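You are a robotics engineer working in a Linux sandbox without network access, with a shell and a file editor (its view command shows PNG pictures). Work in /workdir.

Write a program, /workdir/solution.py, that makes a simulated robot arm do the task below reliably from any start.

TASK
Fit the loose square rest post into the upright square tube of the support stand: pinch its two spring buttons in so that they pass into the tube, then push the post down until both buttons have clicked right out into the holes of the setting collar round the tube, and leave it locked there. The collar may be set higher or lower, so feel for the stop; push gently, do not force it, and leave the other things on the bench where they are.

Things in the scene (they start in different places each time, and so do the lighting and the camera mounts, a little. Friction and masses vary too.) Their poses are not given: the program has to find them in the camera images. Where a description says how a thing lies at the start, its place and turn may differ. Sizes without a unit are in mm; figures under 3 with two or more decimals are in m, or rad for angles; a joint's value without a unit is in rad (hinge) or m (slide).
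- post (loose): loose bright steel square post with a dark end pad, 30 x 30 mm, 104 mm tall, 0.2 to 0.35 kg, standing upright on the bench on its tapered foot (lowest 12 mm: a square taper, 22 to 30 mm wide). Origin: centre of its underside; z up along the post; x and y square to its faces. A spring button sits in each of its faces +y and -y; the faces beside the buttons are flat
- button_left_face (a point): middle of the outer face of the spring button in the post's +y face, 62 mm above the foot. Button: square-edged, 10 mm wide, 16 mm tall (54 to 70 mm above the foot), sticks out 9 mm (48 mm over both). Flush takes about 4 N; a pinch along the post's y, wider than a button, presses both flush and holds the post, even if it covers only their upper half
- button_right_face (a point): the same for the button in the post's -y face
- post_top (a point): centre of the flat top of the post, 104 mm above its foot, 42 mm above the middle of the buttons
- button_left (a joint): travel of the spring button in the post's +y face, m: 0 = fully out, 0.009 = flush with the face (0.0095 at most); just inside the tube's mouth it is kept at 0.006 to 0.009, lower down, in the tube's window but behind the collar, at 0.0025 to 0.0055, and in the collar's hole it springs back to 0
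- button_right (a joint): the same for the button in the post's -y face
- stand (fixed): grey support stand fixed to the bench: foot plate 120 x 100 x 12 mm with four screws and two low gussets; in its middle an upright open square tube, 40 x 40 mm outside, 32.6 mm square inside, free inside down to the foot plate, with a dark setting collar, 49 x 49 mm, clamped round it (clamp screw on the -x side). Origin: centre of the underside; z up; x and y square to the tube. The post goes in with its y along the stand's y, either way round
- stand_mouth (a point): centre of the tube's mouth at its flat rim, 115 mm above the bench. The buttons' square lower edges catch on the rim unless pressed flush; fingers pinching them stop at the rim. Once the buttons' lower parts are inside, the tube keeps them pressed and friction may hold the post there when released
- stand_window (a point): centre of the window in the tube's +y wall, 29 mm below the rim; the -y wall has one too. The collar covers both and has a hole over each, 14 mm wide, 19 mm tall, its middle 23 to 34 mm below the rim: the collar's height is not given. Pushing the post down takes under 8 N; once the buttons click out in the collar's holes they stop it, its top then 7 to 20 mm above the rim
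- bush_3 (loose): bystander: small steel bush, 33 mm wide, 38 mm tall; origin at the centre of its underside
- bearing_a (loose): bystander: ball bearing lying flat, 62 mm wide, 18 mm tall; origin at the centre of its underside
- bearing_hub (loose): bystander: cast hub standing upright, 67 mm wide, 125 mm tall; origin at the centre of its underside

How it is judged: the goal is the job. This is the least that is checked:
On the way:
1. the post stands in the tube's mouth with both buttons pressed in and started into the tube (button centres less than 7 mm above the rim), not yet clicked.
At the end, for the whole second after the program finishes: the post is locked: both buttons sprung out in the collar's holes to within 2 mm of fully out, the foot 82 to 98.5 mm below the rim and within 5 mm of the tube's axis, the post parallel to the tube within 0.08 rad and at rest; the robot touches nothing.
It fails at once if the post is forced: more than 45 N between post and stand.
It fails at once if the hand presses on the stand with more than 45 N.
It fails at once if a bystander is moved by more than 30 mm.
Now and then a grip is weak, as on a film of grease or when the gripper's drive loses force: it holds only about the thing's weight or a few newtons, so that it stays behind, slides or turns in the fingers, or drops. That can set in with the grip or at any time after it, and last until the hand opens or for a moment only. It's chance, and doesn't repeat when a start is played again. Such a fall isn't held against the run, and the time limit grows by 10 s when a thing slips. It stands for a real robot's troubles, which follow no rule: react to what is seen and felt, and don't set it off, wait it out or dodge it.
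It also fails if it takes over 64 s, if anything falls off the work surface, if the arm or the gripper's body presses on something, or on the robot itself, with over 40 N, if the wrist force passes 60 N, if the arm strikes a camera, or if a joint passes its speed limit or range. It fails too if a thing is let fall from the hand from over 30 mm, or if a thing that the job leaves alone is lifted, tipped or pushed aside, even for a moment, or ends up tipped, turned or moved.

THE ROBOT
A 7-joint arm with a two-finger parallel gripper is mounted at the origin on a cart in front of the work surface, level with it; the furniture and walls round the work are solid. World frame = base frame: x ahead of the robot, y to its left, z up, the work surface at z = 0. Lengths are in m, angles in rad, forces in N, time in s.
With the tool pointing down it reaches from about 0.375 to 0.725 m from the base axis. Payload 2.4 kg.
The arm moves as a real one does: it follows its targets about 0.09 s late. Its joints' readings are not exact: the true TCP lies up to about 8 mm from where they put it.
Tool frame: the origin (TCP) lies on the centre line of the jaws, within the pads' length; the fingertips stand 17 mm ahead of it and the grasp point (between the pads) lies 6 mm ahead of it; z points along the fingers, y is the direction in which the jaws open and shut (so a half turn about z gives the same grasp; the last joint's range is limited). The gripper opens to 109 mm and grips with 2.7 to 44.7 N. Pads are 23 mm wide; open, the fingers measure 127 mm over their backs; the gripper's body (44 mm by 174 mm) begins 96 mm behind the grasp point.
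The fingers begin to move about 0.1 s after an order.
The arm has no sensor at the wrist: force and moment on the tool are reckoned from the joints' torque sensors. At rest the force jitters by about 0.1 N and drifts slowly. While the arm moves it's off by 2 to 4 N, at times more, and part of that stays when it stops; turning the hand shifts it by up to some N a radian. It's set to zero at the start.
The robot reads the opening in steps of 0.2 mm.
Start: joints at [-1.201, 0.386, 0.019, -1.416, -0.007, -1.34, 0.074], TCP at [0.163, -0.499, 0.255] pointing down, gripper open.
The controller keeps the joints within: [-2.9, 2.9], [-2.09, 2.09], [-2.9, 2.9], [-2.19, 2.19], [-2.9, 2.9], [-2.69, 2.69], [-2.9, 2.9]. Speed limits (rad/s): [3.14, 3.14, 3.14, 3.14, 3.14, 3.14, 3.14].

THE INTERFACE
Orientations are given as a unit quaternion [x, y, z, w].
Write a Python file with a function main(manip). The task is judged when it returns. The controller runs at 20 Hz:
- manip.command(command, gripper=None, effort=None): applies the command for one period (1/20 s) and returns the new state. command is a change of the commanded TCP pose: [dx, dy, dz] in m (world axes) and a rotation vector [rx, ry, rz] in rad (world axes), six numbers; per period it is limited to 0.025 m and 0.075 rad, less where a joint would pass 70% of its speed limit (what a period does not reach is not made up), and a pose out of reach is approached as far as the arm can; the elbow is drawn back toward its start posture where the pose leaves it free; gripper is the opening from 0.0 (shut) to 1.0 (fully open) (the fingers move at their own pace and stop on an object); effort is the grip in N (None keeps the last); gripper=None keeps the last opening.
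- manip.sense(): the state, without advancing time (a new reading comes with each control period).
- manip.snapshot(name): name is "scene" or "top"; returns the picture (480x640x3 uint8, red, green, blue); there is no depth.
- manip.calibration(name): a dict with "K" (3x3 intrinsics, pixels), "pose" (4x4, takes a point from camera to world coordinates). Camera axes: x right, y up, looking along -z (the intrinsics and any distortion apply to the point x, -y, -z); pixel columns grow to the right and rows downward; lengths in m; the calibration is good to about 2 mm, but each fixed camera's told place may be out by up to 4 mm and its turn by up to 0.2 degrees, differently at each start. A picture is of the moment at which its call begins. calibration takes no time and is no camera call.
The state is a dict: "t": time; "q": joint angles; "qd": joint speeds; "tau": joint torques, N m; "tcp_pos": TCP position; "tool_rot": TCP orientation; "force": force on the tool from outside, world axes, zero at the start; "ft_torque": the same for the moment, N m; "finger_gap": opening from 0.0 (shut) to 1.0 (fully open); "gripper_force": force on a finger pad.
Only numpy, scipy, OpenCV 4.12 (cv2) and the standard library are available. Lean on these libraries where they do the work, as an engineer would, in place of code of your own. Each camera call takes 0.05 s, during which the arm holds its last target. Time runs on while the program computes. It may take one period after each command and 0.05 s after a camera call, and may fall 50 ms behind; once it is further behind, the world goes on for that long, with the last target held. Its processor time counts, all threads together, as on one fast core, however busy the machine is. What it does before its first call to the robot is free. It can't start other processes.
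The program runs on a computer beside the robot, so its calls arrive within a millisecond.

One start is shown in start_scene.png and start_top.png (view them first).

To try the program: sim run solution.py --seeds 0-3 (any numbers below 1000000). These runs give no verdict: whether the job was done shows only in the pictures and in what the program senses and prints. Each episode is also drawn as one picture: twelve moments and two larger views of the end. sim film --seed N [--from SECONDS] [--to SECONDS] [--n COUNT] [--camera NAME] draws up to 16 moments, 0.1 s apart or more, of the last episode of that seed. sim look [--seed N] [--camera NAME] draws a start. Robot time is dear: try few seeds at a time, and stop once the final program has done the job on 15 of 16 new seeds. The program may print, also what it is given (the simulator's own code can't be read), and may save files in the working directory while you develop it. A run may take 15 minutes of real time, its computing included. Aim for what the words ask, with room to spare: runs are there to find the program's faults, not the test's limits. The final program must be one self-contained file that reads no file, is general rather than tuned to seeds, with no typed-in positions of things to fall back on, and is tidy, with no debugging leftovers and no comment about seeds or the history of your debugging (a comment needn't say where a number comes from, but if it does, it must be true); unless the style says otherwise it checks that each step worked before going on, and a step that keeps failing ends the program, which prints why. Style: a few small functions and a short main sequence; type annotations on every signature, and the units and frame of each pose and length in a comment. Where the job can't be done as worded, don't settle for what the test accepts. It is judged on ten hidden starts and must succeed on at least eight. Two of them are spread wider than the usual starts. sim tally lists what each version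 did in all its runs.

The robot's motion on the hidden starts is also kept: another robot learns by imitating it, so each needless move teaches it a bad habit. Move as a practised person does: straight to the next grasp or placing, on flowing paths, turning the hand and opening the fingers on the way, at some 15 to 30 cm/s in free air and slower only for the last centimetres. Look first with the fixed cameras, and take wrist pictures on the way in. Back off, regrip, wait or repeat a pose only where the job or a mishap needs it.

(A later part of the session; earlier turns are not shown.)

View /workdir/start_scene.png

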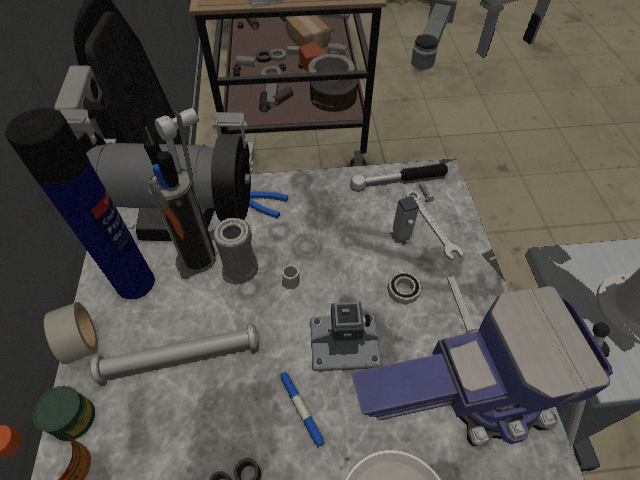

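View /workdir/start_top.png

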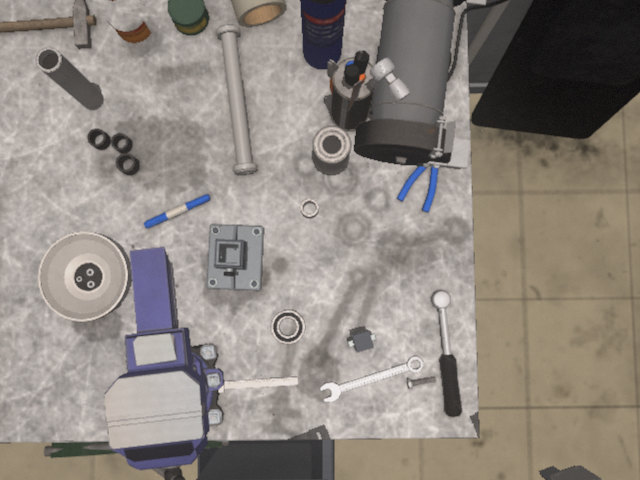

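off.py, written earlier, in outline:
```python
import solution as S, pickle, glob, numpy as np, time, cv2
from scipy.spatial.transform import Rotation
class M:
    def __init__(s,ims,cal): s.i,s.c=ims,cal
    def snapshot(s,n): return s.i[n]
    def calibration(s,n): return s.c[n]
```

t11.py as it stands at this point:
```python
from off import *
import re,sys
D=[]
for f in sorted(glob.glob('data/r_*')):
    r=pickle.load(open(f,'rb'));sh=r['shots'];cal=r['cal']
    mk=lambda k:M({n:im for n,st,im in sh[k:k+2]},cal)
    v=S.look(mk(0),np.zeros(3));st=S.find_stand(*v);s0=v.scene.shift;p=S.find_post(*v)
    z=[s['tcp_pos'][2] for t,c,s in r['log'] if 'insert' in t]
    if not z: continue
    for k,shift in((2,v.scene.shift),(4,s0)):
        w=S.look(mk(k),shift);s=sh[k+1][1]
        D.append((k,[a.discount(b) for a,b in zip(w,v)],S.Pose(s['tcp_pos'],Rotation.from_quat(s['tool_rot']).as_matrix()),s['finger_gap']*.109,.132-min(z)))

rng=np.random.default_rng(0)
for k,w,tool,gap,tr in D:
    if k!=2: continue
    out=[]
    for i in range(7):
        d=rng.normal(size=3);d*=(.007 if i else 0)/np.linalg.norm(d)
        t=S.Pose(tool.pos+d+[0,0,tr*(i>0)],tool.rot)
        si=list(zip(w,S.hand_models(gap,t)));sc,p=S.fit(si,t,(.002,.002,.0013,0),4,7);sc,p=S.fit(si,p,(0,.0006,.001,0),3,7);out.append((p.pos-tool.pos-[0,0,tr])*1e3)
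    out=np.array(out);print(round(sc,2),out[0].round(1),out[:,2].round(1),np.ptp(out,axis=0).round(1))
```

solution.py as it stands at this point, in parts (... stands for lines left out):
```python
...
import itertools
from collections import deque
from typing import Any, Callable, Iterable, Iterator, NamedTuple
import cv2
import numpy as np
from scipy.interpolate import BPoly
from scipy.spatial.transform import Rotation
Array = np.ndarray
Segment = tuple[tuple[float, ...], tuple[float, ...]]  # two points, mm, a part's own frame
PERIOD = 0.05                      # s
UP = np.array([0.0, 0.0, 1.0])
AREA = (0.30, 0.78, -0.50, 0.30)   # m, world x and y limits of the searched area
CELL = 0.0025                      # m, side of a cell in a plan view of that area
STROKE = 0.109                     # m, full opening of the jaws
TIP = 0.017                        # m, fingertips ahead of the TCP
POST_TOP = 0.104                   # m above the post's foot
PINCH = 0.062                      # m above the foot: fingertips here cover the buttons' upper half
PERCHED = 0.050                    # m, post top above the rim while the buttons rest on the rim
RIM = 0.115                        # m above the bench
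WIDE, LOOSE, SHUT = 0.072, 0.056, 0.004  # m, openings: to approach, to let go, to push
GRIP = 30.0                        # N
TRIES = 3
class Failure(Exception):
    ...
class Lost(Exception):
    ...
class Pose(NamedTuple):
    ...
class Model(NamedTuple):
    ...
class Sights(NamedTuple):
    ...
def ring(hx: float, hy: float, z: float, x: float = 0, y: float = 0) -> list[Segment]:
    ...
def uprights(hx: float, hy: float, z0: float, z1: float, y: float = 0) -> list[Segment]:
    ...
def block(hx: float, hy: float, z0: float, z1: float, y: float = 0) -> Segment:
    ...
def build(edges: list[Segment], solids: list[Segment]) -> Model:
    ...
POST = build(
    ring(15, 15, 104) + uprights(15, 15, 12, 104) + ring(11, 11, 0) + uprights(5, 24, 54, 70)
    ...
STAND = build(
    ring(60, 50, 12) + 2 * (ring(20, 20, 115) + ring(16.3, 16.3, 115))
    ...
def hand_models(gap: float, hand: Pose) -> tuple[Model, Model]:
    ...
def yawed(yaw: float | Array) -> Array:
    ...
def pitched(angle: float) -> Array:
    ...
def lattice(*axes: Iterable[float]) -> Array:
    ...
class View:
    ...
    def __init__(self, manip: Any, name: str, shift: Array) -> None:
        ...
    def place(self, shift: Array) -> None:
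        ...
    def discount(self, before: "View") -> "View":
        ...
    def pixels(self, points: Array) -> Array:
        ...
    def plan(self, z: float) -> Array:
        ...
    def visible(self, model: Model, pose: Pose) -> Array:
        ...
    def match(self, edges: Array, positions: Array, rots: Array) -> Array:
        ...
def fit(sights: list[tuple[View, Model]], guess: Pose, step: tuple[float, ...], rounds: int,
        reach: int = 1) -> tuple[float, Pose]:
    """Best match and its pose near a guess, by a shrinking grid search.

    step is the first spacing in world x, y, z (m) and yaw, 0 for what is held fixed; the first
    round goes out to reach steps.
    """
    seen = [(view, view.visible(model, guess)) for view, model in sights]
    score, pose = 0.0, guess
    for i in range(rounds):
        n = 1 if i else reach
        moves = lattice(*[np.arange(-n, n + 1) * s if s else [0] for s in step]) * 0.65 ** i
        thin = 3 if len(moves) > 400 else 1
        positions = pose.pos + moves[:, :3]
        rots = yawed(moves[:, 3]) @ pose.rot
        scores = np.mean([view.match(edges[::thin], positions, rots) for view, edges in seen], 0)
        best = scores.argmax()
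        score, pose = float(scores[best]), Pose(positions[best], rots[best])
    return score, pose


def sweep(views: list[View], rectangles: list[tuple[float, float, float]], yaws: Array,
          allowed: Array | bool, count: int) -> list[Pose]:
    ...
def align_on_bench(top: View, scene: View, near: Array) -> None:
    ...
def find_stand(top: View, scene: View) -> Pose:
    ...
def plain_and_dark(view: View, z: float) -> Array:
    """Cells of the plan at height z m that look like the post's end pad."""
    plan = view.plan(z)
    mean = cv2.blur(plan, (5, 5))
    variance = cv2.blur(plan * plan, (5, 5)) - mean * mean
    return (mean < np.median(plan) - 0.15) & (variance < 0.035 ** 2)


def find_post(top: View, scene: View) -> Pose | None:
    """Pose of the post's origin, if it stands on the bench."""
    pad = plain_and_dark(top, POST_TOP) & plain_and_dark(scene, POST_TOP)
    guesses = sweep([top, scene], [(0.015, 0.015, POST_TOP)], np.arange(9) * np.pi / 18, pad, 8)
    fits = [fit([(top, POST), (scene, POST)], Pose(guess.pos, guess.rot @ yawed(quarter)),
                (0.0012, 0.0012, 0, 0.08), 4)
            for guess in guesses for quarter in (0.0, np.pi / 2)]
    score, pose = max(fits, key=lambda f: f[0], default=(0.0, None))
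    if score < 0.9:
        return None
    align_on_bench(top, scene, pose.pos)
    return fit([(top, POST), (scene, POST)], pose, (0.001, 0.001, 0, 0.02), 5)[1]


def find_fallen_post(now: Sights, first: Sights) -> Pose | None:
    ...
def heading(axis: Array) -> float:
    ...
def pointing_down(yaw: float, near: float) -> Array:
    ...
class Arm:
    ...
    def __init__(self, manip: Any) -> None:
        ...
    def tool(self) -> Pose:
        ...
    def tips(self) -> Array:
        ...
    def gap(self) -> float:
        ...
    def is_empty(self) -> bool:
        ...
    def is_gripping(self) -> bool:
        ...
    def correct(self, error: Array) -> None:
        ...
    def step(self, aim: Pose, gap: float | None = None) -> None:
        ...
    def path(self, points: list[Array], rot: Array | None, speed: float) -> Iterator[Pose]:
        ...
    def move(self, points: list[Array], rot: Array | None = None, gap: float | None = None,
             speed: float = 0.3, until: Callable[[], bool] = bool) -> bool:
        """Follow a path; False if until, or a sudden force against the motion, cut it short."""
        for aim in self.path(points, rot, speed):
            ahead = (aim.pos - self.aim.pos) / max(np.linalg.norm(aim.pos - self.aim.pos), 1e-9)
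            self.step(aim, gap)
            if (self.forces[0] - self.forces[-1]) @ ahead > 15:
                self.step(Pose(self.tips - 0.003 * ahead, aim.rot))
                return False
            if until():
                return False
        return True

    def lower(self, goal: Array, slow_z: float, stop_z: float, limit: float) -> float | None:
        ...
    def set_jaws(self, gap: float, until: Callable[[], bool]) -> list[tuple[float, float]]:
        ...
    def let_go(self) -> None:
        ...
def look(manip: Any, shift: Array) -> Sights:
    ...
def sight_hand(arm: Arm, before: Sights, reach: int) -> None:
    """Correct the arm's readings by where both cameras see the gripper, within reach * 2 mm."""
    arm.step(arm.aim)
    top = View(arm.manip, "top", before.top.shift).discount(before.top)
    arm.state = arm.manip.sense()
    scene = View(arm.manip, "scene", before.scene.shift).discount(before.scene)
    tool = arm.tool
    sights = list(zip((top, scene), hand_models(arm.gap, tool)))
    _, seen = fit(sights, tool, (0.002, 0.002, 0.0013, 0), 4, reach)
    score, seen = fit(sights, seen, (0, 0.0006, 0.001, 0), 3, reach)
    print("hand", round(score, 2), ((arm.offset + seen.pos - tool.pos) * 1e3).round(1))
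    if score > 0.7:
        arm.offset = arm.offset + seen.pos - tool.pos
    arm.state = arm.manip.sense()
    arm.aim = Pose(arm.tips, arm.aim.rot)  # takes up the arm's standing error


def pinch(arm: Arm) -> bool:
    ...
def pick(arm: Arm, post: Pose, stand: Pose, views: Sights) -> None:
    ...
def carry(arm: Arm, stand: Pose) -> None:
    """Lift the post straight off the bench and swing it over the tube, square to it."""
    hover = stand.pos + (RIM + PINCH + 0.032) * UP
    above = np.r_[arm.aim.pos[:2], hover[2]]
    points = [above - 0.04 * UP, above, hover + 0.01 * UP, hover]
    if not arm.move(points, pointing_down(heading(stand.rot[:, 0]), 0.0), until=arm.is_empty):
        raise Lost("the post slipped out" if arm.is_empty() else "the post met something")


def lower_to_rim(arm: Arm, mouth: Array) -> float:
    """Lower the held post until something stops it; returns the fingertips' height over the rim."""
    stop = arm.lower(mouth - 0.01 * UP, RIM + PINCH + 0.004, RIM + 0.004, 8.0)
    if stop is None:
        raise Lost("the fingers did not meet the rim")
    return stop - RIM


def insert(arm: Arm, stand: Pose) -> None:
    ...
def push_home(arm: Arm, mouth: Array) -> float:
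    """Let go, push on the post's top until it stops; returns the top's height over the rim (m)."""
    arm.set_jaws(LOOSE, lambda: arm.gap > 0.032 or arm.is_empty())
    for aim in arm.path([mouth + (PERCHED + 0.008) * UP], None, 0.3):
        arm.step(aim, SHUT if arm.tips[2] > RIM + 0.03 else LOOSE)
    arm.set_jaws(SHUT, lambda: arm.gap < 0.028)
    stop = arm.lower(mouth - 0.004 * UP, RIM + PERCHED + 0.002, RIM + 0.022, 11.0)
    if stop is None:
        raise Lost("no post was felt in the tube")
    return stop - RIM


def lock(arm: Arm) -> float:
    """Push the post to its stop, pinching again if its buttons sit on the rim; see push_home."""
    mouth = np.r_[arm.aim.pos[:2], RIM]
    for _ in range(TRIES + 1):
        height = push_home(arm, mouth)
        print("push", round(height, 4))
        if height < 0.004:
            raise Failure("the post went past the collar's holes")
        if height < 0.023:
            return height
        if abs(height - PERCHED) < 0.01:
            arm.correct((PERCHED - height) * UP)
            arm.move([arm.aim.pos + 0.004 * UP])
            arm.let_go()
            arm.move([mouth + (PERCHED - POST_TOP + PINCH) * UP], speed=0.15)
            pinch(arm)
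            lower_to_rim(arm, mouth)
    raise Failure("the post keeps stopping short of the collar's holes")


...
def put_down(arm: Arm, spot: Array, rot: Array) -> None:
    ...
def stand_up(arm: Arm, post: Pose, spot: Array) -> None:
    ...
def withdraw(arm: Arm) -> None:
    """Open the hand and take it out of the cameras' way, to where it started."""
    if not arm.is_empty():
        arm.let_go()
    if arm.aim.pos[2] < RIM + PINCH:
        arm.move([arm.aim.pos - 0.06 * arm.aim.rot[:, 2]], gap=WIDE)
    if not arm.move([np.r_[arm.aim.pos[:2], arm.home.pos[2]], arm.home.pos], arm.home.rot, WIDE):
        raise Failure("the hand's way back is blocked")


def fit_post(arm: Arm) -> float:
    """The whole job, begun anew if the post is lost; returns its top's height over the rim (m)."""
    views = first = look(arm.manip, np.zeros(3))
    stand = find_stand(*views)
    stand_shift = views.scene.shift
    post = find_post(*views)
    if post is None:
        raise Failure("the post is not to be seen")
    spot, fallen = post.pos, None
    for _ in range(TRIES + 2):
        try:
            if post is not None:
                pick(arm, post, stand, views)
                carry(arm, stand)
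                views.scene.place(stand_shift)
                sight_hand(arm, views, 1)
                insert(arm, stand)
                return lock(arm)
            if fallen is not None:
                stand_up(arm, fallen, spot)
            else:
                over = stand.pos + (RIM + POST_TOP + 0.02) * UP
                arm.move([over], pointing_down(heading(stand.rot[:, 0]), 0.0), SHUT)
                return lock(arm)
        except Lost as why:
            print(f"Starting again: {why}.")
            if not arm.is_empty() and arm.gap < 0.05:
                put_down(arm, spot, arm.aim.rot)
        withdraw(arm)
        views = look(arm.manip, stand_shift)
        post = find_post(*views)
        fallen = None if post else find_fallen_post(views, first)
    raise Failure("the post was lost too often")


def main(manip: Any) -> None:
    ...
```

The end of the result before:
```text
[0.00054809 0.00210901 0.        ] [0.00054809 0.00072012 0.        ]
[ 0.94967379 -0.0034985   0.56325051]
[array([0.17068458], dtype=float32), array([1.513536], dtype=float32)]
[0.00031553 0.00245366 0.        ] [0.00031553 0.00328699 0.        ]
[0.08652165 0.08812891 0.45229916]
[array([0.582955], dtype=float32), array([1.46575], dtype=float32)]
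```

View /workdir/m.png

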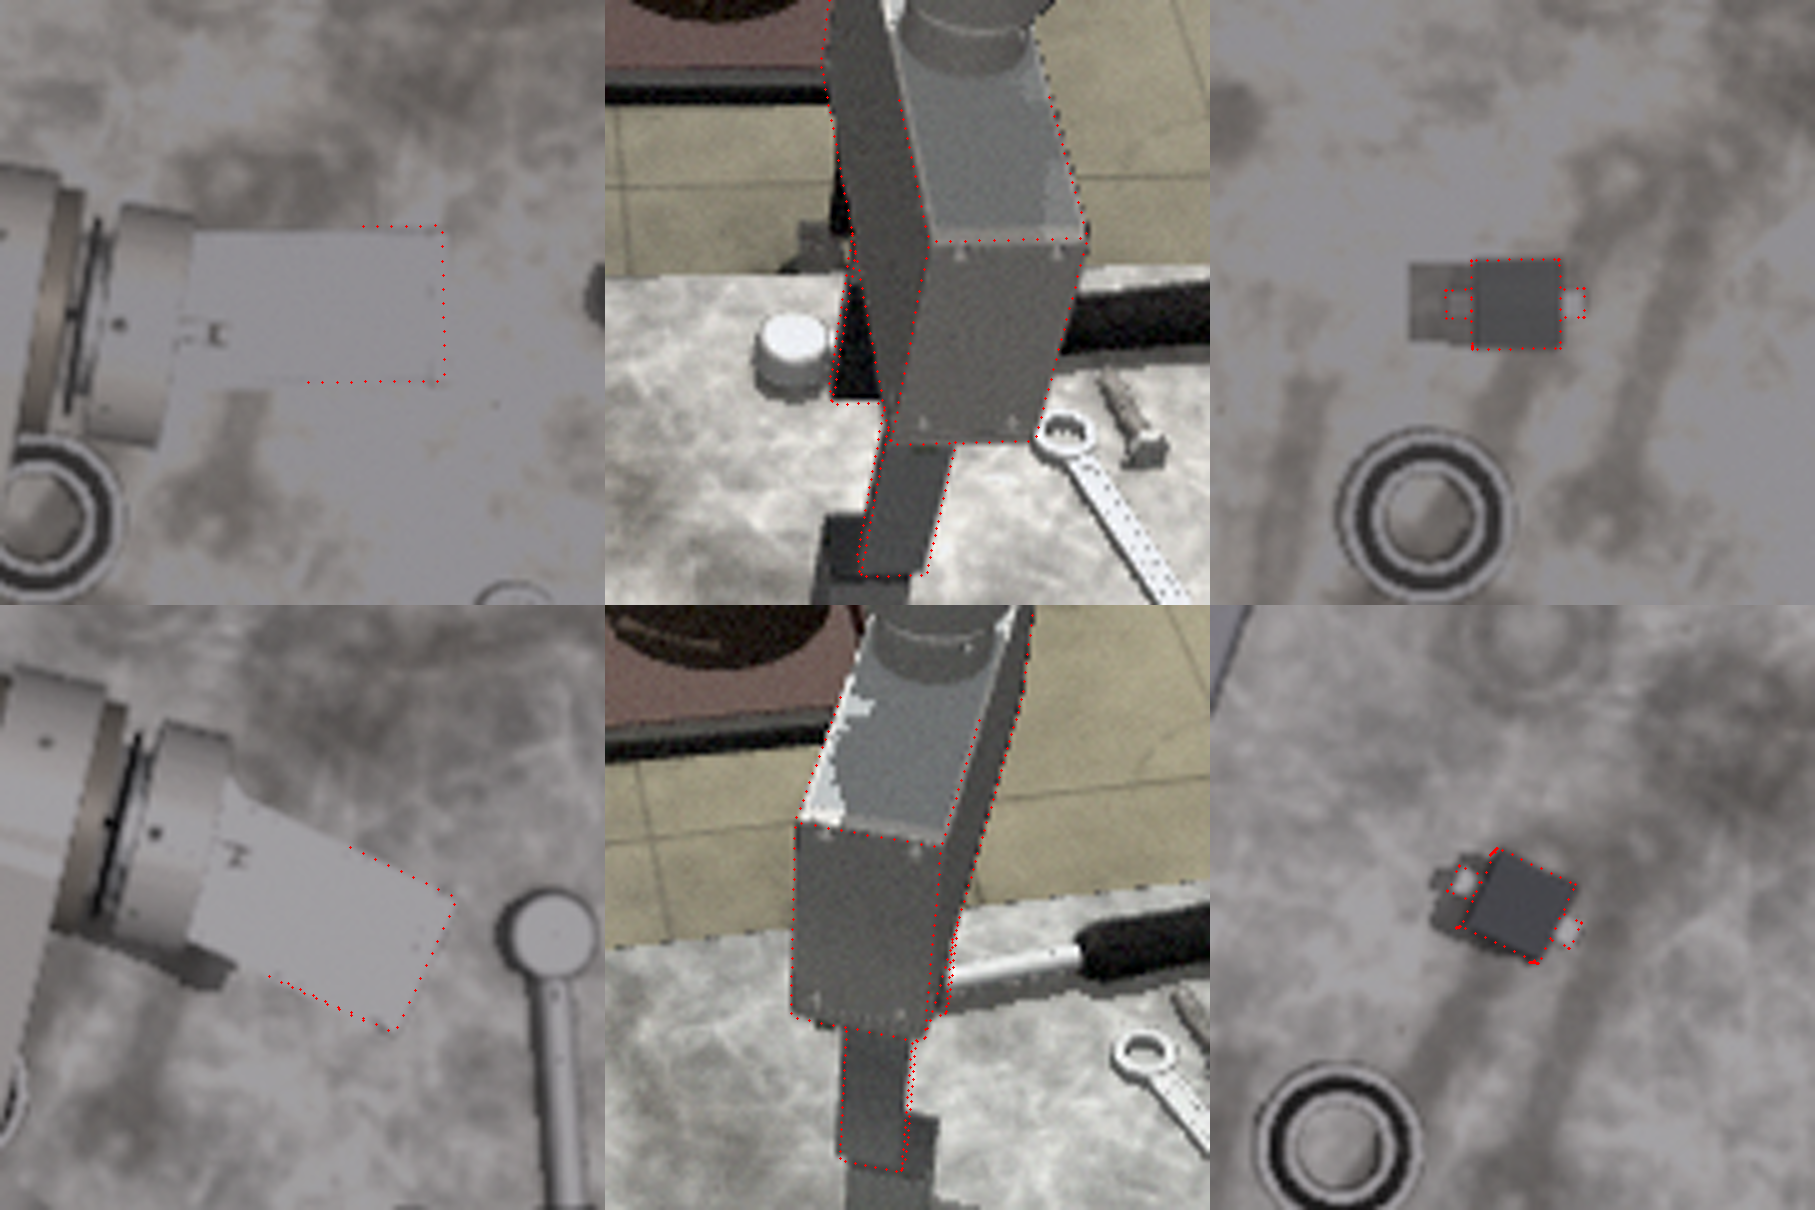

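```bash
cd /workdir; export OMP_NUM_THREADS=1; python3 - <<'E'
s=open('solution.py').read()
def rep(a,b):
    global s
    assert s.count(a)==1,a
    s=s.replace(a,b)
rep("        reach: int = 1) ->","        reach: int = 1, pull: float = 0.0) ->")
rep("round goes out to reach steps.","round goes out to reach steps. pull is the score given up for straying 10 mm from the guess.")
rep("        best = scores.argmax()\n","        best = np.argmax(scores - pull * np.sum(((positions - guess.pos) / 0.01) ** 2, axis=1))\n")
rep("0.0013, 0), 4, reach)","0.0013, 0), 4, reach, pull=0.12)")
rep("0.001, 0), 3, reach)","0.001, 0), 3, reach, pull=0.12)")
rep("if score > 0.7:","if score > 0.5:")
open('solution.py','w').write(s)
s=open('t11.py').read()
s=s[:s.index("rng=")].replace("    if not z: continue","    if not z or len(sh)>6 or f>'data/r_1799223980': continue").replace(".132-min(z)",".0037")+'''
import copy
for blank in(0,1):
  for pull in(0,.12,.25):
    E=[]
    for k,w,tool,gap,tr in D:
        if k!=2: continue
        w=[copy.copy(x) for x in w]
        if blank: w[0].slopes=[x*0 for x in w[0].slopes]
        si=list(zip(w,S.hand_models(gap,tool)));sc,p=S.fit(si,tool,(.002,.002,.0013,0),4,7,pull);sc,p=S.fit(si,p,(0,.0006,.001,0),3,7,pull);E.append((p.pos[2]-tool.pos[2]-tr)*1e3)
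    print(blank,pull,np.round(E,1),np.sqrt(np.mean(np.square(E))).round(2))
'''
open('t13.py','w').write(s)
E
python3 t13.py
```

```text
0 0 [-0.4  2.1 -1.3  0.5 -1.6  1.9  1.4 -2.  -1.1 -0.3  1.1  0.   2.8] 1.48
0 0.12 [ 1.   0.3 -1.2  0.5 -1.6  1.7  1.4 -2.  -1.7 -0.3  0.8 -0.4 -4.6] 1.74
0 0.25 [-1.   0.5 -1.6  0.6 -1.4  1.2  1.4 -2.  -1.8  0.3  1.1 -0.4 -2.3] 1.34
1 0 [-4.3 -4.9 -2.3  3.2 -3.8  1.4  0.3 -1.4 -2.   1.5 -0.9  0.4 -4.5] 2.83
1 0.12 [-1.7 -0.2 -1.7 -0.7  1.1 -0.2  0.5 -2.4  0.   0.1 -1.1 -1.9 -2.6] 1.4
1 0.25 [-2.  -0.3 -2.6 -1.2 -0.6 -1.4  0.6 -2.1 -0.3 -0.7 -1.  -1.9 -1.6] 1.45
```

```bash
cd /workdir; export OMP_NUM_THREADS=1; python3 - <<'E'
import re
s=open('solution.py').read()
def rep(a,b,n=1):
    global s
    assert s.count(a)==n,a
    s=s.replace(a,b)
s=re.sub(r'\n *print\("(hand|insert|push|fallen)".*','',s)
rep("pull=0.12","pull=0.2",2)
rep("until: Callable[[], bool] = bool)","until: Callable[[], bool] = lambda: False)")
rep("above - 0.04 * UP","above - 0.02 * UP")
rep("np.median(plan) - 0.15)","np.median(plan) - 0.05)")
rep("pad, 8)","pad, 10)")
rep("score < 0.9:","score < 0.85:")
rep('''    if stop is None:
        raise Lost("the fingers did not meet the rim")
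''','''    if stop is None and arm.is_empty():
        raise Lost("the post slipped out over the tube")
    if stop is None:
        raise Failure("the fingers did not meet the rim")
''')
rep('''        if height < 0.004:
''','''        if not arm.is_empty():  # the post stood so high that the jaws closed on it
            continue
        if height < 0.004:
''')
rep("arm.aim.rot[:, 2]], gap=WIDE)","arm.aim.rot[:, 2]])")
a=s.index("def fit_post");b=s.index("def main")
s=s[:a]+'''def feel_in_tube(arm: Arm, stand: Pose) -> None:
    """Bring the shut fingers down over the tube, to just above a post whose buttons rest on it."""
    mouth = stand.pos + RIM * UP
    arm.move([mouth + (POST_TOP + 0.02) * UP], pointing_down(heading(stand.rot[:, 0]), 0.0), SHUT)
    arm.lower(mouth + (PERCHED + 0.008) * UP, RIM + POST_TOP, RIM + PERCHED, 8.0)


# ---------------------------------------------------------------- main sequence

def fit_post(arm: Arm) -> float:
    """The whole job, begun anew if the post is lost; returns its top's height over the rim (m)."""
    views = first = look(arm.manip, np.zeros(3))
    stand = find_stand(*views)
    stand_shift = views.scene.shift  # m, world
    post = find_post(*views)
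    if post is None:
        raise Failure("the post is not to be seen")
    spot = post.pos  # m, world: a place on the bench that is known to be free
    for _ in range(TRIES + 2):
        try:
            if post:
                pick(arm, post, stand, views)
                carry(arm, stand)
                views.scene.place(stand_shift)
                sight_hand(arm, views, 1)
                insert(arm, stand)
                return lock(arm)
            if fallen := find_fallen_post(views, first):
                stand_up(arm, fallen, spot)
            else:
                feel_in_tube(arm, stand)
                return lock(arm)
        except Lost as why:
            print(f"Looking again: {why}.")
            if not arm.is_empty() and arm.gap < 0.05:
                put_down(arm, spot, arm.aim.rot)
        withdraw(arm)
        views = look(arm.manip, stand_shift)
        post = find_post(*views)
    raise Failure("the post was lost too often")


'''+s[b:]
open('solution.py','w').write(s)
E
cat > t14.py <<'E'
from off import *
L=[]
for f in sorted(glob.glob('data/g*')):
    d=pickle.load(open(f,'rb'));L.append(M({n:d[n][1] for n in('top','scene')},{n:d[n+'_cal'] for n in('top','scene')}))
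R=[]
for f in sorted(glob.glob('data/r_*')):
    r=pickle.load(open(f,'rb'));L.append(M({n:im for n,st,im in r['shots'][:2]},r['cal']))
    for k in range(2,len(r['shots']),2):
        if r['shots'][k][1]['tcp_pos'][1]<-.47: R.append((L[-1],M({n:im for n,st,im in r['shots'][k:k+2]},r['cal'])))
F=S.fit;log=[]
def fit(*a,**k):
    o=F(*a,**k);log.append((a[0][0][1] is S.POST,a[3],o));return o
S.fit=fit
def summary(n):
    c=sorted([o for p,k,o in log if p and k==n],key=lambda o:-o[0]);log.clear()
    if not c: return None
    b=c[0];far=[o[0] for o in c if np.linalg.norm(o[1].pos-b[1].pos)>.015];q=[o[0] for o in c if abs(o[1].rot[:,0]@b[1].rot[:,0])<.7]
    return round(b[0],2),round(max(far,default=0),2),round(max(q,default=0),2)
seen=set()
for m in L:
    key=m.c['top']['pose'][0,3]
    if key in seen: continue
    seen.add(key);v=S.look(m,np.zeros(3));S.find_stand(*v);p=S.find_post(*v);print(p.pos.round(3),summary(4))
print('again')
for m0,m in R:
    v=S.look(m0,np.zeros(3));S.find_stand(*v);w=S.look(m,v.scene.shift);p=S.find_post(*w);a=summary(4);S.find_fallen_post(w,v);print(bool(p),a,summary(5))
E
python3 t14.py; awk 'length>100{print FILENAME": "FNR}' solution.py; cat solution.py
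```

```text
[ 0.516 -0.258  0.   ] (1.35, 0.8, 1.1)
[ 0.485 -0.267  0.   ] (1.28, 0.75, 1.01)
[ 0.492 -0.27   0.   ] (1.05, 0.68, 1.01)
[ 0.433 -0.21   0.   ] (1.46, 0.73, 1.14)
[ 0.492 -0.167  0.   ] (1.5, 0.61, 1.15)
[ 0.458 -0.28   0.   ] (1.66, 0.77, 1.38)
[ 0.508 -0.227  0.   ] (1.25, 0.63, 1.0)
[ 0.518 -0.218  0.   ] (1.36, 0.74, 1.11)
[ 0.499 -0.303  0.   ] (1.51, 0.86, 1.16)
[ 0.564 -0.205  0.   ] (1.45, 0.74, 1.23)
[ 0.447 -0.294  0.   ] (1.15, 0.79, 1.05)
[ 0.537 -0.287  0.   ] (1.31, 0.69, 1.01)
[ 0.504 -0.202  0.   ] (1.41, 0.7, 1.04)
[ 0.601 -0.106  0.   ] (1.39, 0.68, 1.05)
[ 0.411 -0.278  0.   ] (1.27, 0.9, 1.07)
[ 0.475 -0.175  0.   ] (1.41, 0.7, 1.12)
[ 0.487 -0.265  0.   ] (1.28, 0.71, 1.13)
again
True (1.27, 0.77, 1.12) (0.57, 0.56, 0.56)
False (0.76, 0.72, 0.72) (1.09, 0.83, 0.83)
False (0.75, 0.7, 0.73) (1.1, 0.84, 0.84)
False (0.76, 0.71, 0.73) (1.11, 0.83, 0.83)
False (0.76, 0.72, 0.72) (1.1, 0.84, 0.84)
False (0.76, 0.73, 0.73) (1.06, 0.84, 0.84)
True (1.48, 0.75, 1.23) (0.59, 0.51, 0.5)
False (0.63, 0.62, 0.62) (1.33, 1.03, 1.12)
True (1.31, 0.66, 1.04) (0.43, 0.42, 0.41)
False (0.69, 0.65, 0.61) (1.08, 0.95, 0.98)
True (1.31, 0.65, 1.13) (0.49, 0.47, 0.44)
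solution.py: 555
solution.py: 560
"""Fit the rest post into the support stand and push it down until its buttons click out.

Lengths are in m, angles in rad, forces in N and poses in the world frame, unless a comment
says otherwise. The top camera defines that frame in practice: the scene camera and the arm's
own readings are both shifted to agree with it, next to the thing that is being worked on.
"""
import itertools
from collections import deque
from typing import Any, Callable, Iterable, Iterator, NamedTuple

import cv2
import numpy as np
from scipy.interpolate import BPoly
from scipy.spatial.transform import Rotation

Array = np.ndarray
Segment = tuple[tuple[float, ...], tuple[float, ...]]  # two points, mm, a part's own frame

PERIOD = 0.05                      # s
UP = np.array([0.0, 0.0, 1.0])
AREA = (0.30, 0.78, -0.50, 0.30)   # m, world x and y limits of the searched area
CELL = 0.0025                      # m, side of a cell in a plan view of that area
STROKE = 0.109                     # m, full opening of the jaws
TIP = 0.017                        # m, fingertips ahead of the TCP
POST_TOP = 0.104                   # m above the post's foot
PINCH = 0.062                      # m above the foot: fingertips here cover the buttons' upper half
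PERCHED = 0.050                    # m, post top above the rim while the buttons rest on the rim
RIM = 0.115                        # m above the bench
WIDE, LOOSE, SHUT = 0.072, 0.056, 0.004  # m, openings: to approach, to let go, to push
GRIP = 30.0                        # N
TRIES = 3


class Failure(Exception):
    """A step failed for good; the message says why."""


class Lost(Exception):
    """The post is not where it should be and has to be looked for again."""


class Pose(NamedTuple):
    pos: Array  # m, world
    rot: Array  # 3 x 3, from the part's frame to the world


class Model(NamedTuple):
    edges: Array   # n x 2 x 3, m, part's frame: a point on an edge, and one 1 mm further along
    solids: Array  # k x 2 x 3, m, part's frame: opposite corners of boxes that can hide edges


class Sights(NamedTuple):
    top: "View"
    scene: "View"


# ---------------------------------------------------------------- edge models

def ring(hx: float, hy: float, z: float, x: float = 0, y: float = 0) -> list[Segment]:
    """Level rectangle of half sizes hx, hy round (x, y, z); mm, part's frame."""
    corners = [(x - hx, y - hy, z), (x + hx, y - hy, z), (x + hx, y + hy, z), (x - hx, y + hy, z)]
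    return list(zip(corners, corners[1:] + corners[:1]))


def uprights(hx: float, hy: float, z0: float, z1: float, y: float = 0) -> list[Segment]:
    """The four edges along z of a box; mm, part's frame."""
    return [(a, (a[0], a[1], z1)) for a, _ in ring(hx, hy, z0, 0, y)]


def block(hx: float, hy: float, z0: float, z1: float, y: float = 0) -> Segment:
    """Opposite corners of a box; mm, part's frame."""
    return (-hx, y - hy, z0), (hx, y + hy, z1)


def build(edges: list[Segment], solids: list[Segment]) -> Model:
    """Sample the edges (mm, part's frame) every 4 mm. An edge listed twice counts double."""
    samples = []
    for a, b in np.array(edges, float):
        length = np.linalg.norm(b - a)
        count = max(1, round(length / 4))
        points = a + np.outer((np.arange(count) + 0.5) / count, b - a)
        samples.append(np.stack([points, points + (b - a) / length], 1))
    return Model(np.concatenate(samples) / 1000, np.array(solids) / 1000)


POST = build(
    ring(15, 15, 104) + uprights(15, 15, 12, 104) + ring(11, 11, 0) + uprights(5, 24, 54, 70)
    + [(a[0], b[0]) for a, b in zip(ring(11, 11, 0), ring(15, 15, 12))]
    + 2 * (ring(5, 4.5, 70, y=19.5) + ring(5, 4.5, 70, y=-19.5)),
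    [block(15, 15, 12, 104), block(11, 11, 0, 12), block(5, 24, 54, 70)])
STAND = build(
    ring(60, 50, 12) + 2 * (ring(20, 20, 115) + ring(16.3, 16.3, 115))
    + [edge for x in (-48, 48) for y in (-38, 38) for edge in ring(4.5, 4.5, 14, x, y)],
    [block(60, 50, 0, 12), block(20, 20, 12, 115), block(24.5, 24.5, 70, 102)])


def hand_models(gap: float, hand: Pose) -> tuple[Model, Model]:
    """The gripper (tool frame) at an opening of gap m, as the top and the scene camera see it."""
    hx, hy, back, front = 21.4, 87.3, -180.5, -99.5  # mm, outline of the body
    fingers = (gap * 500 + 4.5) * np.array([-1, 1])  # mm, tool y of the fingers' middles
    solids = [block(hx, hy, back, front), block(28, 28, -270, back)]
    solids += [block(11.5, 4.5, front, 17, y) for y in fingers]
    ends = ring(hx, hy, back)[::2]
    above = build(ring(hx, hy, back) + ring(hx, hy, front) + ends, solids)
    bearing = yawed(np.arctan2(hand.pos[1], hand.pos[0]))
    outward, leftward, _ = (above.edges[:, 0] @ hand.rot.T @ bearing).T  # m from the TCP
    beside_forearm = (outward > 0.045) | (leftward < -0.05)
    side = ring(hx, hy, back) + ring(hx, hy, front) + uprights(hx, hy, back, front)
    for y in fingers:
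        side += 2 * ring(11.5, 4.5, 16.5, y=y) + uprights(11.5, 4.5, -70, 17, y)
    return Model(above.edges[beside_forearm], above.solids), build(side, solids)


# ---------------------------------------------------------------- vision

def yawed(yaw: float | Array) -> Array:
    """Rotation matrix (or a stack of them) about the vertical."""
    return Rotation.from_rotvec(np.multiply.outer(yaw, UP)).as_matrix()


def pitched(angle: float) -> Array:
    """Rotation matrix about y; a positive angle leans z toward x."""
    return Rotation.from_euler("y", angle).as_matrix()


def lattice(*axes: Iterable[float]) -> Array:
    """Every combination of the given values, one per row."""
    return np.array(list(itertools.product(*axes)), float)


class View:
    """One picture from a fixed camera, whose told place is moved by shift (m, world)."""

    def __init__(self, manip: Any, name: str, shift: Array) -> None:
        self.image = manip.snapshot(name)
        self.calibration = manip.calibration(name)
        self.tone = cv2.GaussianBlur(np.log(self.image.astype(np.float32) + 20), (0, 0), 0.6)
        self.slopes = [cv2.Sobel(self.tone, -1, *d, scale=1 / 8) for d in ((1, 0), (0, 1))]
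        self.place(shift)

    def place(self, shift: Array) -> None:
        pose = np.array(self.calibration["pose"])  # camera to world
        pose[:3, 3] += shift
        self.shift, self.eye = shift, pose[:3, 3]
        self.matrix = self.calibration["K"] @ np.diag([1, -1, -1]) @ np.linalg.inv(pose)[:3]

    def discount(self, before: "View") -> "View":
        """Take out the edges that an earlier picture from the same camera already showed."""
        new = [now - then for now, then in zip(self.slopes, before.slopes)]
        fainter = new[0] ** 2 + new[1] ** 2 < self.slopes[0] ** 2 + self.slopes[1] ** 2
        self.slopes = [np.where(fainter, a, b) for a, b in zip(new, self.slopes)]
        return self

    def pixels(self, points: Array) -> Array:
        """Column and row of points (m, world)."""
        rays = points.reshape(-1, 3) @ self.matrix[:, :3].T + self.matrix[:, 3]
        return (rays[:, :2] / rays[:, 2:]).reshape(*points.shape[:-1], 2).astype(np.float32)

    def plan(self, z: float) -> Array:
        """Log brightness over AREA at height z m; columns run along world x, rows along y."""
        x0, x1, y0, y1 = AREA
        cells = np.array([[CELL, 0, x0], [0, CELL, y0], [0, 0, z], [0, 0, 1]])
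        return cv2.warpPerspective(
            cv2.cvtColor(self.tone, cv2.COLOR_RGB2GRAY), self.matrix @ cells,
            (round((x1 - x0) / CELL), round((y1 - y0) / CELL)),
            flags=cv2.INTER_LINEAR | cv2.WARP_INVERSE_MAP, borderMode=cv2.BORDER_REPLICATE)

    def visible(self, model: Model, pose: Pose) -> Array:
        """The model's edge samples that its own solids do not hide from this camera."""
        points = model.edges[:, 0]
        rays = (self.eye - pose.pos) @ pose.rot - points
        shrunk = model.solids + np.array([[2e-4], [-2e-4]])
        crossings = (shrunk[:, :, None] - points) / rays
        enter, leave = crossings.min(1).max(-1), crossings.max(1).min(-1)
        return model.edges[~((leave > enter) & (leave > 0)).any(0)]

    def match(self, edges: Array, positions: Array, rots: Array) -> Array:
        """How well the picture bears out the edges, for each of some nearby poses (world)."""
        ends = self.pixels(edges @ rots[0].T + positions[0])
        along = ends[:, 1] - ends[:, 0]
        length = np.linalg.norm(along, axis=1)
        tx, ty = np.repeat((along / length[:, None]).T[..., None], 3, -1)
        at = self.pixels(edges[:, 0] @ np.swapaxes(rots, 1, 2) + positions[:, None])
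        gx, gy = (cv2.remap(slope, at, None, cv2.INTER_CUBIC) for slope in self.slopes)
        across, askew = (np.log1p(np.sqrt(g * g @ np.ones(3, np.float32)) / 0.04)
                         for g in (gx * ty - gy * tx, gx * tx + gy * ty))
        return (across - 0.5 * askew) @ length / length.sum()


def fit(sights: list[tuple[View, Model]], guess: Pose, step: tuple[float, ...], rounds: int,
        reach: int = 1, pull: float = 0.0) -> tuple[float, Pose]:
    """Best match and its pose near a guess, by a shrinking grid search.

    step is the first spacing in world x, y, z (m) and yaw, 0 for what is held fixed; the first
    round goes out to reach steps. pull is the score given up for straying 10 mm from the guess.
    """
    seen = [(view, view.visible(model, guess)) for view, model in sights]
    score, pose = 0.0, guess
    for i in range(rounds):
        n = 1 if i else reach
        moves = lattice(*[np.arange(-n, n + 1) * s if s else [0] for s in step]) * 0.65 ** i
        thin = 3 if len(moves) > 400 else 1
        positions = pose.pos + moves[:, :3]
        rots = yawed(moves[:, 3]) @ pose.rot
        scores = np.mean([view.match(edges[::thin], positions, rots) for view, edges in seen], 0)
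        best = np.argmax(scores - pull * np.sum(((positions - guess.pos) / 0.01) ** 2, axis=1))
        score, pose = float(scores[best]), Pose(positions[best], rots[best])
    return score, pose


def sweep(views: list[View], rectangles: list[tuple[float, float, float]], yaws: Array,
          allowed: Array | bool, count: int) -> list[Pose]:
    """Likeliest poses on the bench, among the allowed cells, of a part with level rectangles.

    A rectangle is its half sizes along the part's x and y, and its height (m).
    """
    margin = 40  # cells
    plans = [(view.plan(z), hx, hy) for view in views for hx, hy, z in rectangles]
    layers = [(cv2.Sobel(p, -1, 1, 0), cv2.Sobel(p, -1, 0, 1), hx, hy) for p, hx, hy in plans]
    rows, cols = layers[0][0].shape
    scores = np.zeros((len(yaws), rows, cols), np.float32)
    for total, c, s in zip(scores, np.cos(yaws).tolist(), np.sin(yaws).tolist()):
        for gx, gy, hx, hy in layers:
            facing_x = cv2.sqrt(np.abs(gx * c + gy * s)) - cv2.sqrt(np.abs(gy * c - gx * s))
            facing_x = np.pad(facing_x, margin)
            for side, u in itertools.product((-1, 1), (-0.7, -0.25, 0.25, 0.7)):
                for add, x, y in ((np.add, side * hx, u * hy), (np.subtract, u * hx, side * hy)):
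                    i = margin + round((s * x + c * y) / CELL)
                    j = margin + round((c * x - s * y) / CELL)
                    add(total, facing_x[i:i + rows, j:j + cols], out=total)
    best, found = np.where(allowed, scores.max(0), np.float32(0)), []
    while len(found) < count and best.max() > 0:
        j, i = cv2.minMaxLoc(best)[3]
        pos = np.array([AREA[0] + j * CELL, AREA[2] + i * CELL, 0.0])
        found.append(Pose(pos, yawed(yaws[scores[:, i, j].argmax()])))
        cv2.circle(best, (j, i), 3, 0, -1)
    return found


def align_on_bench(top: View, scene: View, near: Array) -> None:
    """Shift the scene camera until both cameras agree on the bench's texture near a point (m)."""
    centre = tuple(((near[:2] - [AREA[0], AREA[2]]) / CELL).tolist())
    patches = []
    for view, cells in ((scene, 81), (top, 73)):
        plan = view.plan(0.0)
        texture = np.clip(plan - cv2.GaussianBlur(plan, (0, 0), 2), -0.04, 0.04)
        patches.append(cv2.getRectSubPix(texture, (cells, cells), centre))
    likeness = cv2.matchTemplate(*patches, cv2.TM_CCOEFF_NORMED)
    likeness = cv2.resize(likeness, None, fx=9, fy=9, interpolation=cv2.INTER_LANCZOS4)
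    _, peak, _, at = cv2.minMaxLoc(likeness)
    if peak > 0.3:
        scene.place(scene.shift - np.r_[np.array(at) - len(likeness) // 2, 0] * CELL / 9)


def find_stand(top: View, scene: View) -> Pose:
    """Pose of the stand's origin; the scene camera is shifted to agree on it."""
    outline = [(0.060, 0.050, 0.012), (0.0163, 0.0163, RIM)]
    guesses = sweep([top], outline, np.arange(24) * np.pi / 24, True, 3)
    fits = [fit([(top, STAND)], guess, (0.0015, 0.0015, 0, 0.04), 7) for guess in guesses]
    score, pose = max(fits, key=lambda f: f[0])
    if score < 1.0:
        raise Failure("the stand is not to be seen")
    _, other = fit([(scene, STAND)], pose, (0.0015, 0.0015, 0, 0), 7, reach=12)
    scene.place(scene.shift + pose.pos - other.pos)
    return pose


def plain_and_dark(view: View, z: float) -> Array:
    """Cells of the plan at height z m that look like the post's end pad."""
    plan = view.plan(z)
    mean = cv2.blur(plan, (5, 5))
    variance = cv2.blur(plan * plan, (5, 5)) - mean * mean
    return (mean < np.median(plan) - 0.05) & (variance < 0.035 ** 2)


def find_post(top: View, scene: View) -> Pose | None:
    """Pose of the post's origin, if it stands on the bench."""
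    pad = plain_and_dark(top, POST_TOP) & plain_and_dark(scene, POST_TOP)
    guesses = sweep([top, scene], [(0.015, 0.015, POST_TOP)], np.arange(9) * np.pi / 18, pad, 10)
    fits = [fit([(top, POST), (scene, POST)], Pose(guess.pos, guess.rot @ yawed(quarter)),
                (0.0012, 0.0012, 0, 0.08), 4)
< truncated lines 313-346 >
...@ np.diag([1.0, -1.0, -1.0])


class Arm:
    """Moves the point between the fingertips; all positions here are of that point (m, world)."""

    def __init__(self, manip: Any) -> None:
        self.manip = manip
        self.state = manip.sense()
        self.offset = np.zeros(3)  # m, world: true TCP minus reported TCP
        self.aim = self.home = Pose(self.tips, self.tool.rot)
        self.forces = deque([self.state["force"]] * 8, 8)  # the latest readings

    @property
    def tool(self) -> Pose:
        """Pose of the TCP."""
        rot = Rotation.from_quat(self.state["tool_rot"]).as_matrix()
        return Pose(self.state["tcp_pos"] + self.offset, rot)

    @property
    def tips(self) -> Array:
        tool = self.tool
        return tool.pos + TIP * tool.rot[:, 2]

    @property
    def gap(self) -> float:
        """Opening of the jaws, m."""
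        return self.state["finger_gap"] * STROKE

    def is_empty(self) -> bool:
        return self.gap < 0.025

    def is_gripping(self) -> bool:
        return self.state["gripper_force"] > 0.7 * GRIP

    def correct(self, error: Array) -> None:
        """Take note that the hand is really further on by error (m, world) than was thought."""
        self.offset = self.offset + error
        self.aim = Pose(self.aim.pos + error, self.aim.rot)

    def step(self, aim: Pose, gap: float | None = None) -> None:
        """Go toward aim, and the jaws toward gap (m), for one period."""
        shift = aim.pos - self.aim.pos - TIP * (aim.rot - self.aim.rot)[:, 2]
        turn = Rotation.from_matrix(aim.rot @ self.aim.rot.T).as_rotvec()
        opening = None if gap is None else gap / STROKE
        self.state = self.manip.command(np.r_[shift, turn], opening, GRIP)
        self.aim = aim
        self.forces.append(self.state["force"])

    def path(self, points: list[Array], rot: Array | None, speed: float) -> Iterator[Pose]:
        """One pose per period along a Bezier curve from the present aim; peak speed in m/s."""
        start = self.aim
        curve = BPoly(np.array([start.pos, *points])[:, None], [0, 1])(np.linspace(0, 1, 60))
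        arc = np.r_[0, np.cumsum(np.linalg.norm(np.diff(curve, axis=0), axis=1))]
        turn = Rotation.from_matrix((start.rot if rot is None else rot) @ start.rot.T).as_rotvec()
        duration = max(1.57 * arc[-1] / speed, 2.2 * np.sqrt(arc[-1]), 1.3 * np.linalg.norm(turn))
        count = max(2, int(np.ceil(duration / PERIOD)))
        for share in (1 - np.cos(np.pi * np.arange(1, count + 1) / count)) / 2:
            pos = np.array([np.interp(share * arc[-1], arc, axis) for axis in curve.T])
            yield Pose(pos, Rotation.from_rotvec(turn * share).as_matrix() @ start.rot)

    def move(self, points: list[Array], rot: Array | None = None, gap: float | None = None,
             speed: float = 0.3, until: Callable[[], bool] = lambda: False) -> bool:
        """Follow a path; False if until, or a sudden force against the motion, cut it short."""
        for aim in self.path(points, rot, speed):
            ahead = (aim.pos - self.aim.pos) / max(np.linalg.norm(aim.pos - self.aim.pos), 1e-9)
            self.step(aim, gap)
            if (self.forces[0] - self.forces[-1]) @ ahead > 15:
                self.step(Pose(self.tips - 0.003 * ahead, aim.rot))
                return False
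            if until():
                return False
        return True

    def lower(self, goal: Array, slow_z: float, stop_z: float, limit: float) -> float | None:
        """Go down toward goal, giving way sideways, until a force of limit N is met; then ease off.

        Contact is possible from height slow_z on and expected at about stop_z. Returns the
        height of the stop, or None if there was none (all m, world).
        """
        speed, rest, centre = 0.0, self.state["force"], goal[:2].copy()
        while self.aim.pos[2] > goal[2]:
            xy, z = self.aim.pos[:2], self.aim.pos[2]
            if self.tips[2] > slow_z:
                rest = rest + 0.5 * np.clip(self.state["force"] - rest, -2, 2)
            push = self.state["force"] - rest
            if push[2] > limit or np.linalg.norm(push) > 2 * limit:
                stop = self.tips[2]
                self.step(Pose(np.r_[xy, stop + 0.0015], self.aim.rot))
                self.step(self.aim)
                self.forces.extend([rest] * 8)
                return stop
            centre += 6e-5 * (push[:2] - np.clip(push[:2], -2.5, 2.5))
            speed = min(speed + 0.025, np.interp(z - slow_z, [0, 0.02], [0.05, 0.12]),
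                        np.interp(z - stop_z, [0, 0.02], [0.025, 0.12]))
            self.step(Pose(np.r_[xy + 0.35 * (centre - xy), z - speed * PERIOD], self.aim.rot))
        return None

    def set_jaws(self, gap: float, until: Callable[[], bool]) -> list[tuple[float, float]]:
        """Stand still while the jaws move, 1 s at most; returns the openings and pad forces met."""
        met = []
        while not until() and len(met) < 20:
            self.step(self.aim, gap)
            met.append((self.gap, self.state["gripper_force"]))
        return met

    def let_go(self) -> None:
        self.set_jaws(WIDE, lambda: self.gap > 0.052)


# ---------------------------------------------------------------- the job

def look(manip: Any, shift: Array) -> Sights:
    """A picture from each camera; shift (m, world) is the scene camera's, see View."""
    return Sights(View(manip, "top", np.zeros(3)), View(manip, "scene", shift))


def sight_hand(arm: Arm, before: Sights, reach: int) -> None:
    """Correct the arm's readings by where both cameras see the gripper, within reach * 2 mm."""
    arm.step(arm.aim)
    top = View(arm.manip, "top", before.top.shift).discount(before.top)
    arm.state = arm.manip.sense()
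    scene = View(arm.manip, "scene", before.scene.shift).discount(before.scene)
    tool = arm.tool
    sights = list(zip((top, scene), hand_models(arm.gap, tool)))
    _, seen = fit(sights, tool, (0.002, 0.002, 0.0013, 0), 4, reach, pull=0.2)
    score, seen = fit(sights, seen, (0, 0.0006, 0.001, 0), 3, reach, pull=0.2)
    if score > 0.5:
        arm.offset = arm.offset + seen.pos - tool.pos
    arm.state = arm.manip.sense()
    arm.aim = Pose(arm.tips, arm.aim.rot)  # takes up the arm's standing error


def pinch(arm: Arm) -> bool:
    """Close the jaws firmly on the post; True if the buttons' springs were felt on the way in."""
    for _ in range(TRIES):
        met = arm.set_jaws(0.0, lambda: arm.is_gripping() or arm.is_empty())
        if arm.is_empty():
            raise Lost("the jaws closed on nothing")
        if arm.is_gripping() and arm.gap < 0.033:
            return any(0.033 < gap < 0.047 and force > 1.0 for gap, force in met)
        arm.let_go()
    raise Lost("the jaws get no firm hold")


def pick(arm: Arm, post: Pose, stand: Pose, views: Sights) -> None:
    """Pinch the standing post across the upper half of its buttons."""
    hover = post.pos + (POST_TOP + 0.028) * UP
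    ends = arm.aim.rot, pointing_down(heading(stand.rot[:, 0]), 0.0)
    midway = float(np.mean([heading(rot[:, 0]) for rot in ends]))
    for quarter in (0.0, np.pi / 2):
        rot = pointing_down(heading(post.rot[:, 0]) + quarter, midway)
        if not arm.move([np.r_[hover[:2], max(hover[2], arm.aim.pos[2] - 0.06)], hover], rot, WIDE):
            raise Lost("the hand met something on its way to the post")
        sight_hand(arm, views, 7)
        if not arm.move([hover - 0.005 * UP, hover - 0.02 * UP, post.pos + PINCH * UP], speed=0.15):
            raise Lost("the fingers met something beside the post")
        if pinch(arm):
            return
        arm.let_go()
        arm.move([hover])
    raise Lost("no buttons were felt")


def carry(arm: Arm, stand: Pose) -> None:
    """Lift the post straight off the bench and swing it over the tube, square to it."""
    hover = stand.pos + (RIM + PINCH + 0.032) * UP
    above = np.r_[arm.aim.pos[:2], hover[2]]
    points = [above - 0.02 * UP, above, hover + 0.01 * UP, hover]
    if not arm.move(points, pointing_down(heading(stand.rot[:, 0]), 0.0), until=arm.is_empty):
        raise Lost("the post slipped out" if arm.is_empty() else "the post met something")


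def lower_to_rim(arm: Arm, mouth: Array) -> float:
    """Lower the held post until something stops it; returns the fingertips' height over the rim."""
    stop = arm.lower(mouth - 0.01 * UP, RIM + PINCH + 0.004, RIM + 0.004, 8.0)
    if stop is None and arm.is_empty():
        raise Lost("the post slipped out over the tube")
    if stop is None:
        raise Failure("the fingers did not meet the rim")
    return stop - RIM


def insert(arm: Arm, stand: Pose) -> None:
    """Enter the post's foot into the tube and go on until the fingers stop at the rim."""
    for x, y in ((0, 0), (0, 1), (0, -1), (1, 0), (-1, 0), (1, 1), (1, -1), (-1, -1), (-1, 1)):
        height = lower_to_rim(arm, stand.pos + stand.rot @ [0.005 * x, 0.005 * y, RIM])
        if abs(height) < 0.005:
            arm.correct(-height * UP)
        if height < PINCH - 0.016 or arm.is_empty():
            return
        arm.move([arm.aim.pos + 0.014 * UP])
    raise Lost("the post's foot does not go into the tube")


def push_home(arm: Arm, mouth: Array) -> float:
    """Let go, push on the post's top until it stops; returns the top's height over the rim (m)."""
    arm.set_jaws(LOOSE, lambda: arm.gap > 0.032 or arm.is_empty())
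    for aim in arm.path([mouth + (PERCHED + 0.008) * UP], None, 0.3):
        arm.step(aim, SHUT if arm.tips[2] > RIM + 0.03 else LOOSE)
    arm.set_jaws(SHUT, lambda: arm.gap < 0.028)
    stop = arm.lower(mouth - 0.004 * UP, RIM + PERCHED + 0.002, RIM + 0.022, 11.0)
    if stop is None:
        raise Lost("no post was felt in the tube")
    return stop - RIM


def lock(arm: Arm) -> float:
    """Push the post to its stop, pinching again if its buttons sit on the rim; see push_home."""
    mouth = np.r_[arm.aim.pos[:2], RIM]
    for _ in range(TRIES + 1):
        height = push_home(arm, mouth)
        if not arm.is_empty():  # the post stood so high that the jaws closed on it
            continue
        if height < 0.004:
            raise Failure("the post went past the collar's holes")
        if height < 0.023:
            return height
        if abs(height - PERCHED) < 0.01:
            arm.correct((PERCHED - height) * UP)
            arm.move([arm.aim.pos + 0.004 * UP])
            arm.let_go()
            arm.move([mouth + (PERCHED - POST_TOP + PINCH) * UP], speed=0.15)
            pinch(arm)
            lower_to_rim(arm, mouth)
    raise Failure("the post keeps stopping short of the collar's holes")


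# ---------------------------------------------------------------- after a mishap

def put_down(arm: Arm, spot: Array, rot: Array) -> None:
    """Stand the held post on a free spot of the bench (m, world), the tool turned to rot."""
    hover = spot + (POST_TOP + 0.01) * UP
    z = max(arm.aim.pos[2] + 0.03, hover[2])
    arm.move([np.r_[arm.aim.pos[:2], z], np.r_[spot[:2], z], hover], rot, until=arm.is_empty)
    if not arm.is_empty() and arm.lower(spot + 0.04 * UP, POST_TOP, PINCH + 0.01, 6.0) is None:
        raise Failure("the post does not come down on the bench")


def stand_up(arm: Arm, post: Pose, spot: Array) -> None:
    """Grip the fallen post from above, and turn hand and post a quarter turn to stand it on spot."""
    grip = post.pos + 0.07 * post.rot[:, 2]
    if not 0.375 < np.hypot(*grip[:2]) < 0.725:
        raise Failure("the post has fallen out of reach")
    along = heading(post.rot[:, 2])
    facing = heading(spot) + 1.2  # the level hand comes from the right, its wrist clear of the bench
    rot = pointing_down(along, facing - np.pi / 2)
    hover = grip + 0.13 * UP
    if not arm.move([np.r_[hover[:2], arm.aim.pos[2]], hover], rot, LOOSE + 0.006):
        raise Lost("the hand met something on its way to the fallen post")
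    stop = arm.lower(grip - 0.004 * UP, 0.12, grip[2], 7.0)
    if stop is not None and stop > grip[2] + 0.008:
        raise Failure("the fingers find no room beside the fallen post")
    pinch(arm)
    above = [np.r_[xy, 0.17] for xy in (grip[:2], spot[:2])]
    if not (arm.move([grip + 0.11 * UP], until=arm.is_empty)
            and arm.move(above, yawed(facing - along) @ rot, until=arm.is_empty)):
        raise Lost("the fallen post was not brought along")
    raised = pitched(np.arcsin(post.rot[2, 2]) - np.pi / 2)
    put_down(arm, spot, yawed(facing) @ raised @ yawed(-along) @ rot)


def withdraw(arm: Arm) -> None:
    """Open the hand and take it out of the cameras' way, to where it started."""
    if not arm.is_empty():
        arm.let_go()
    if arm.aim.pos[2] < RIM + PINCH:
        arm.move([arm.aim.pos - 0.06 * arm.aim.rot[:, 2]])
    if not arm.move([np.r_[arm.aim.pos[:2], arm.home.pos[2]], arm.home.pos], arm.home.rot, WIDE):
        raise Failure("the hand's way back is blocked")


def feel_in_tube(arm: Arm, stand: Pose) -> None:
    """Bring the shut fingers down over the tube, to just above a post whose buttons rest on it."""
    mouth = stand.pos + RIM * UP
    arm.move([mouth + (POST_TOP + 0.02) * UP], pointing_down(heading(stand.rot[:, 0]), 0.0), SHUT)
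    arm.lower(mouth + (PERCHED + 0.008) * UP, RIM + POST_TOP, RIM + PERCHED, 8.0)


# ---------------------------------------------------------------- main sequence

def fit_post(arm: Arm) -> float:
    """The whole job, begun anew if the post is lost; returns its top's height over the rim (m)."""
    views = first = look(arm.manip, np.zeros(3))
    stand = find_stand(*views)
    stand_shift = views.scene.shift  # m, world
    post = find_post(*views)
    if post is None:
        raise Failure("the post is not to be seen")
    spot = post.pos  # m, world: a place on the bench that is known to be free
    for _ in range(TRIES + 2):
        try:
            if post:
                pick(arm, post, stand, views)
                carry(arm, stand)
                views.scene.place(stand_shift)
                sight_hand(arm, views, 1)
                insert(arm, stand)
                return lock(arm)
            if fallen := find_fallen_post(views, first):
                stand_up(arm, fallen, spot)
            else:
                feel_in_tube(arm, stand)
                return lock(arm)
        except Lost as why:
            print(f"Looking again: {why}.")
            if not arm.is_empty() and arm.gap < 0.05:
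                put_down(arm, spot, arm.aim.rot)
        withdraw(arm)
        views = look(arm.manip, stand_shift)
        post = find_post(*views)
    raise Failure("the post was lost too often")


def main(manip: Any) -> None:
    cv2.setNumThreads(1)
    arm = Arm(manip)
    try:
        height = fit_post(arm)
        arm.move([arm.aim.pos + 0.06 * UP])
        print(f"Locked: the post stopped with its top {height * 1000:.0f} mm above the rim.")
    except Failure as why:
        print(f"Giving up: {why}.")
```

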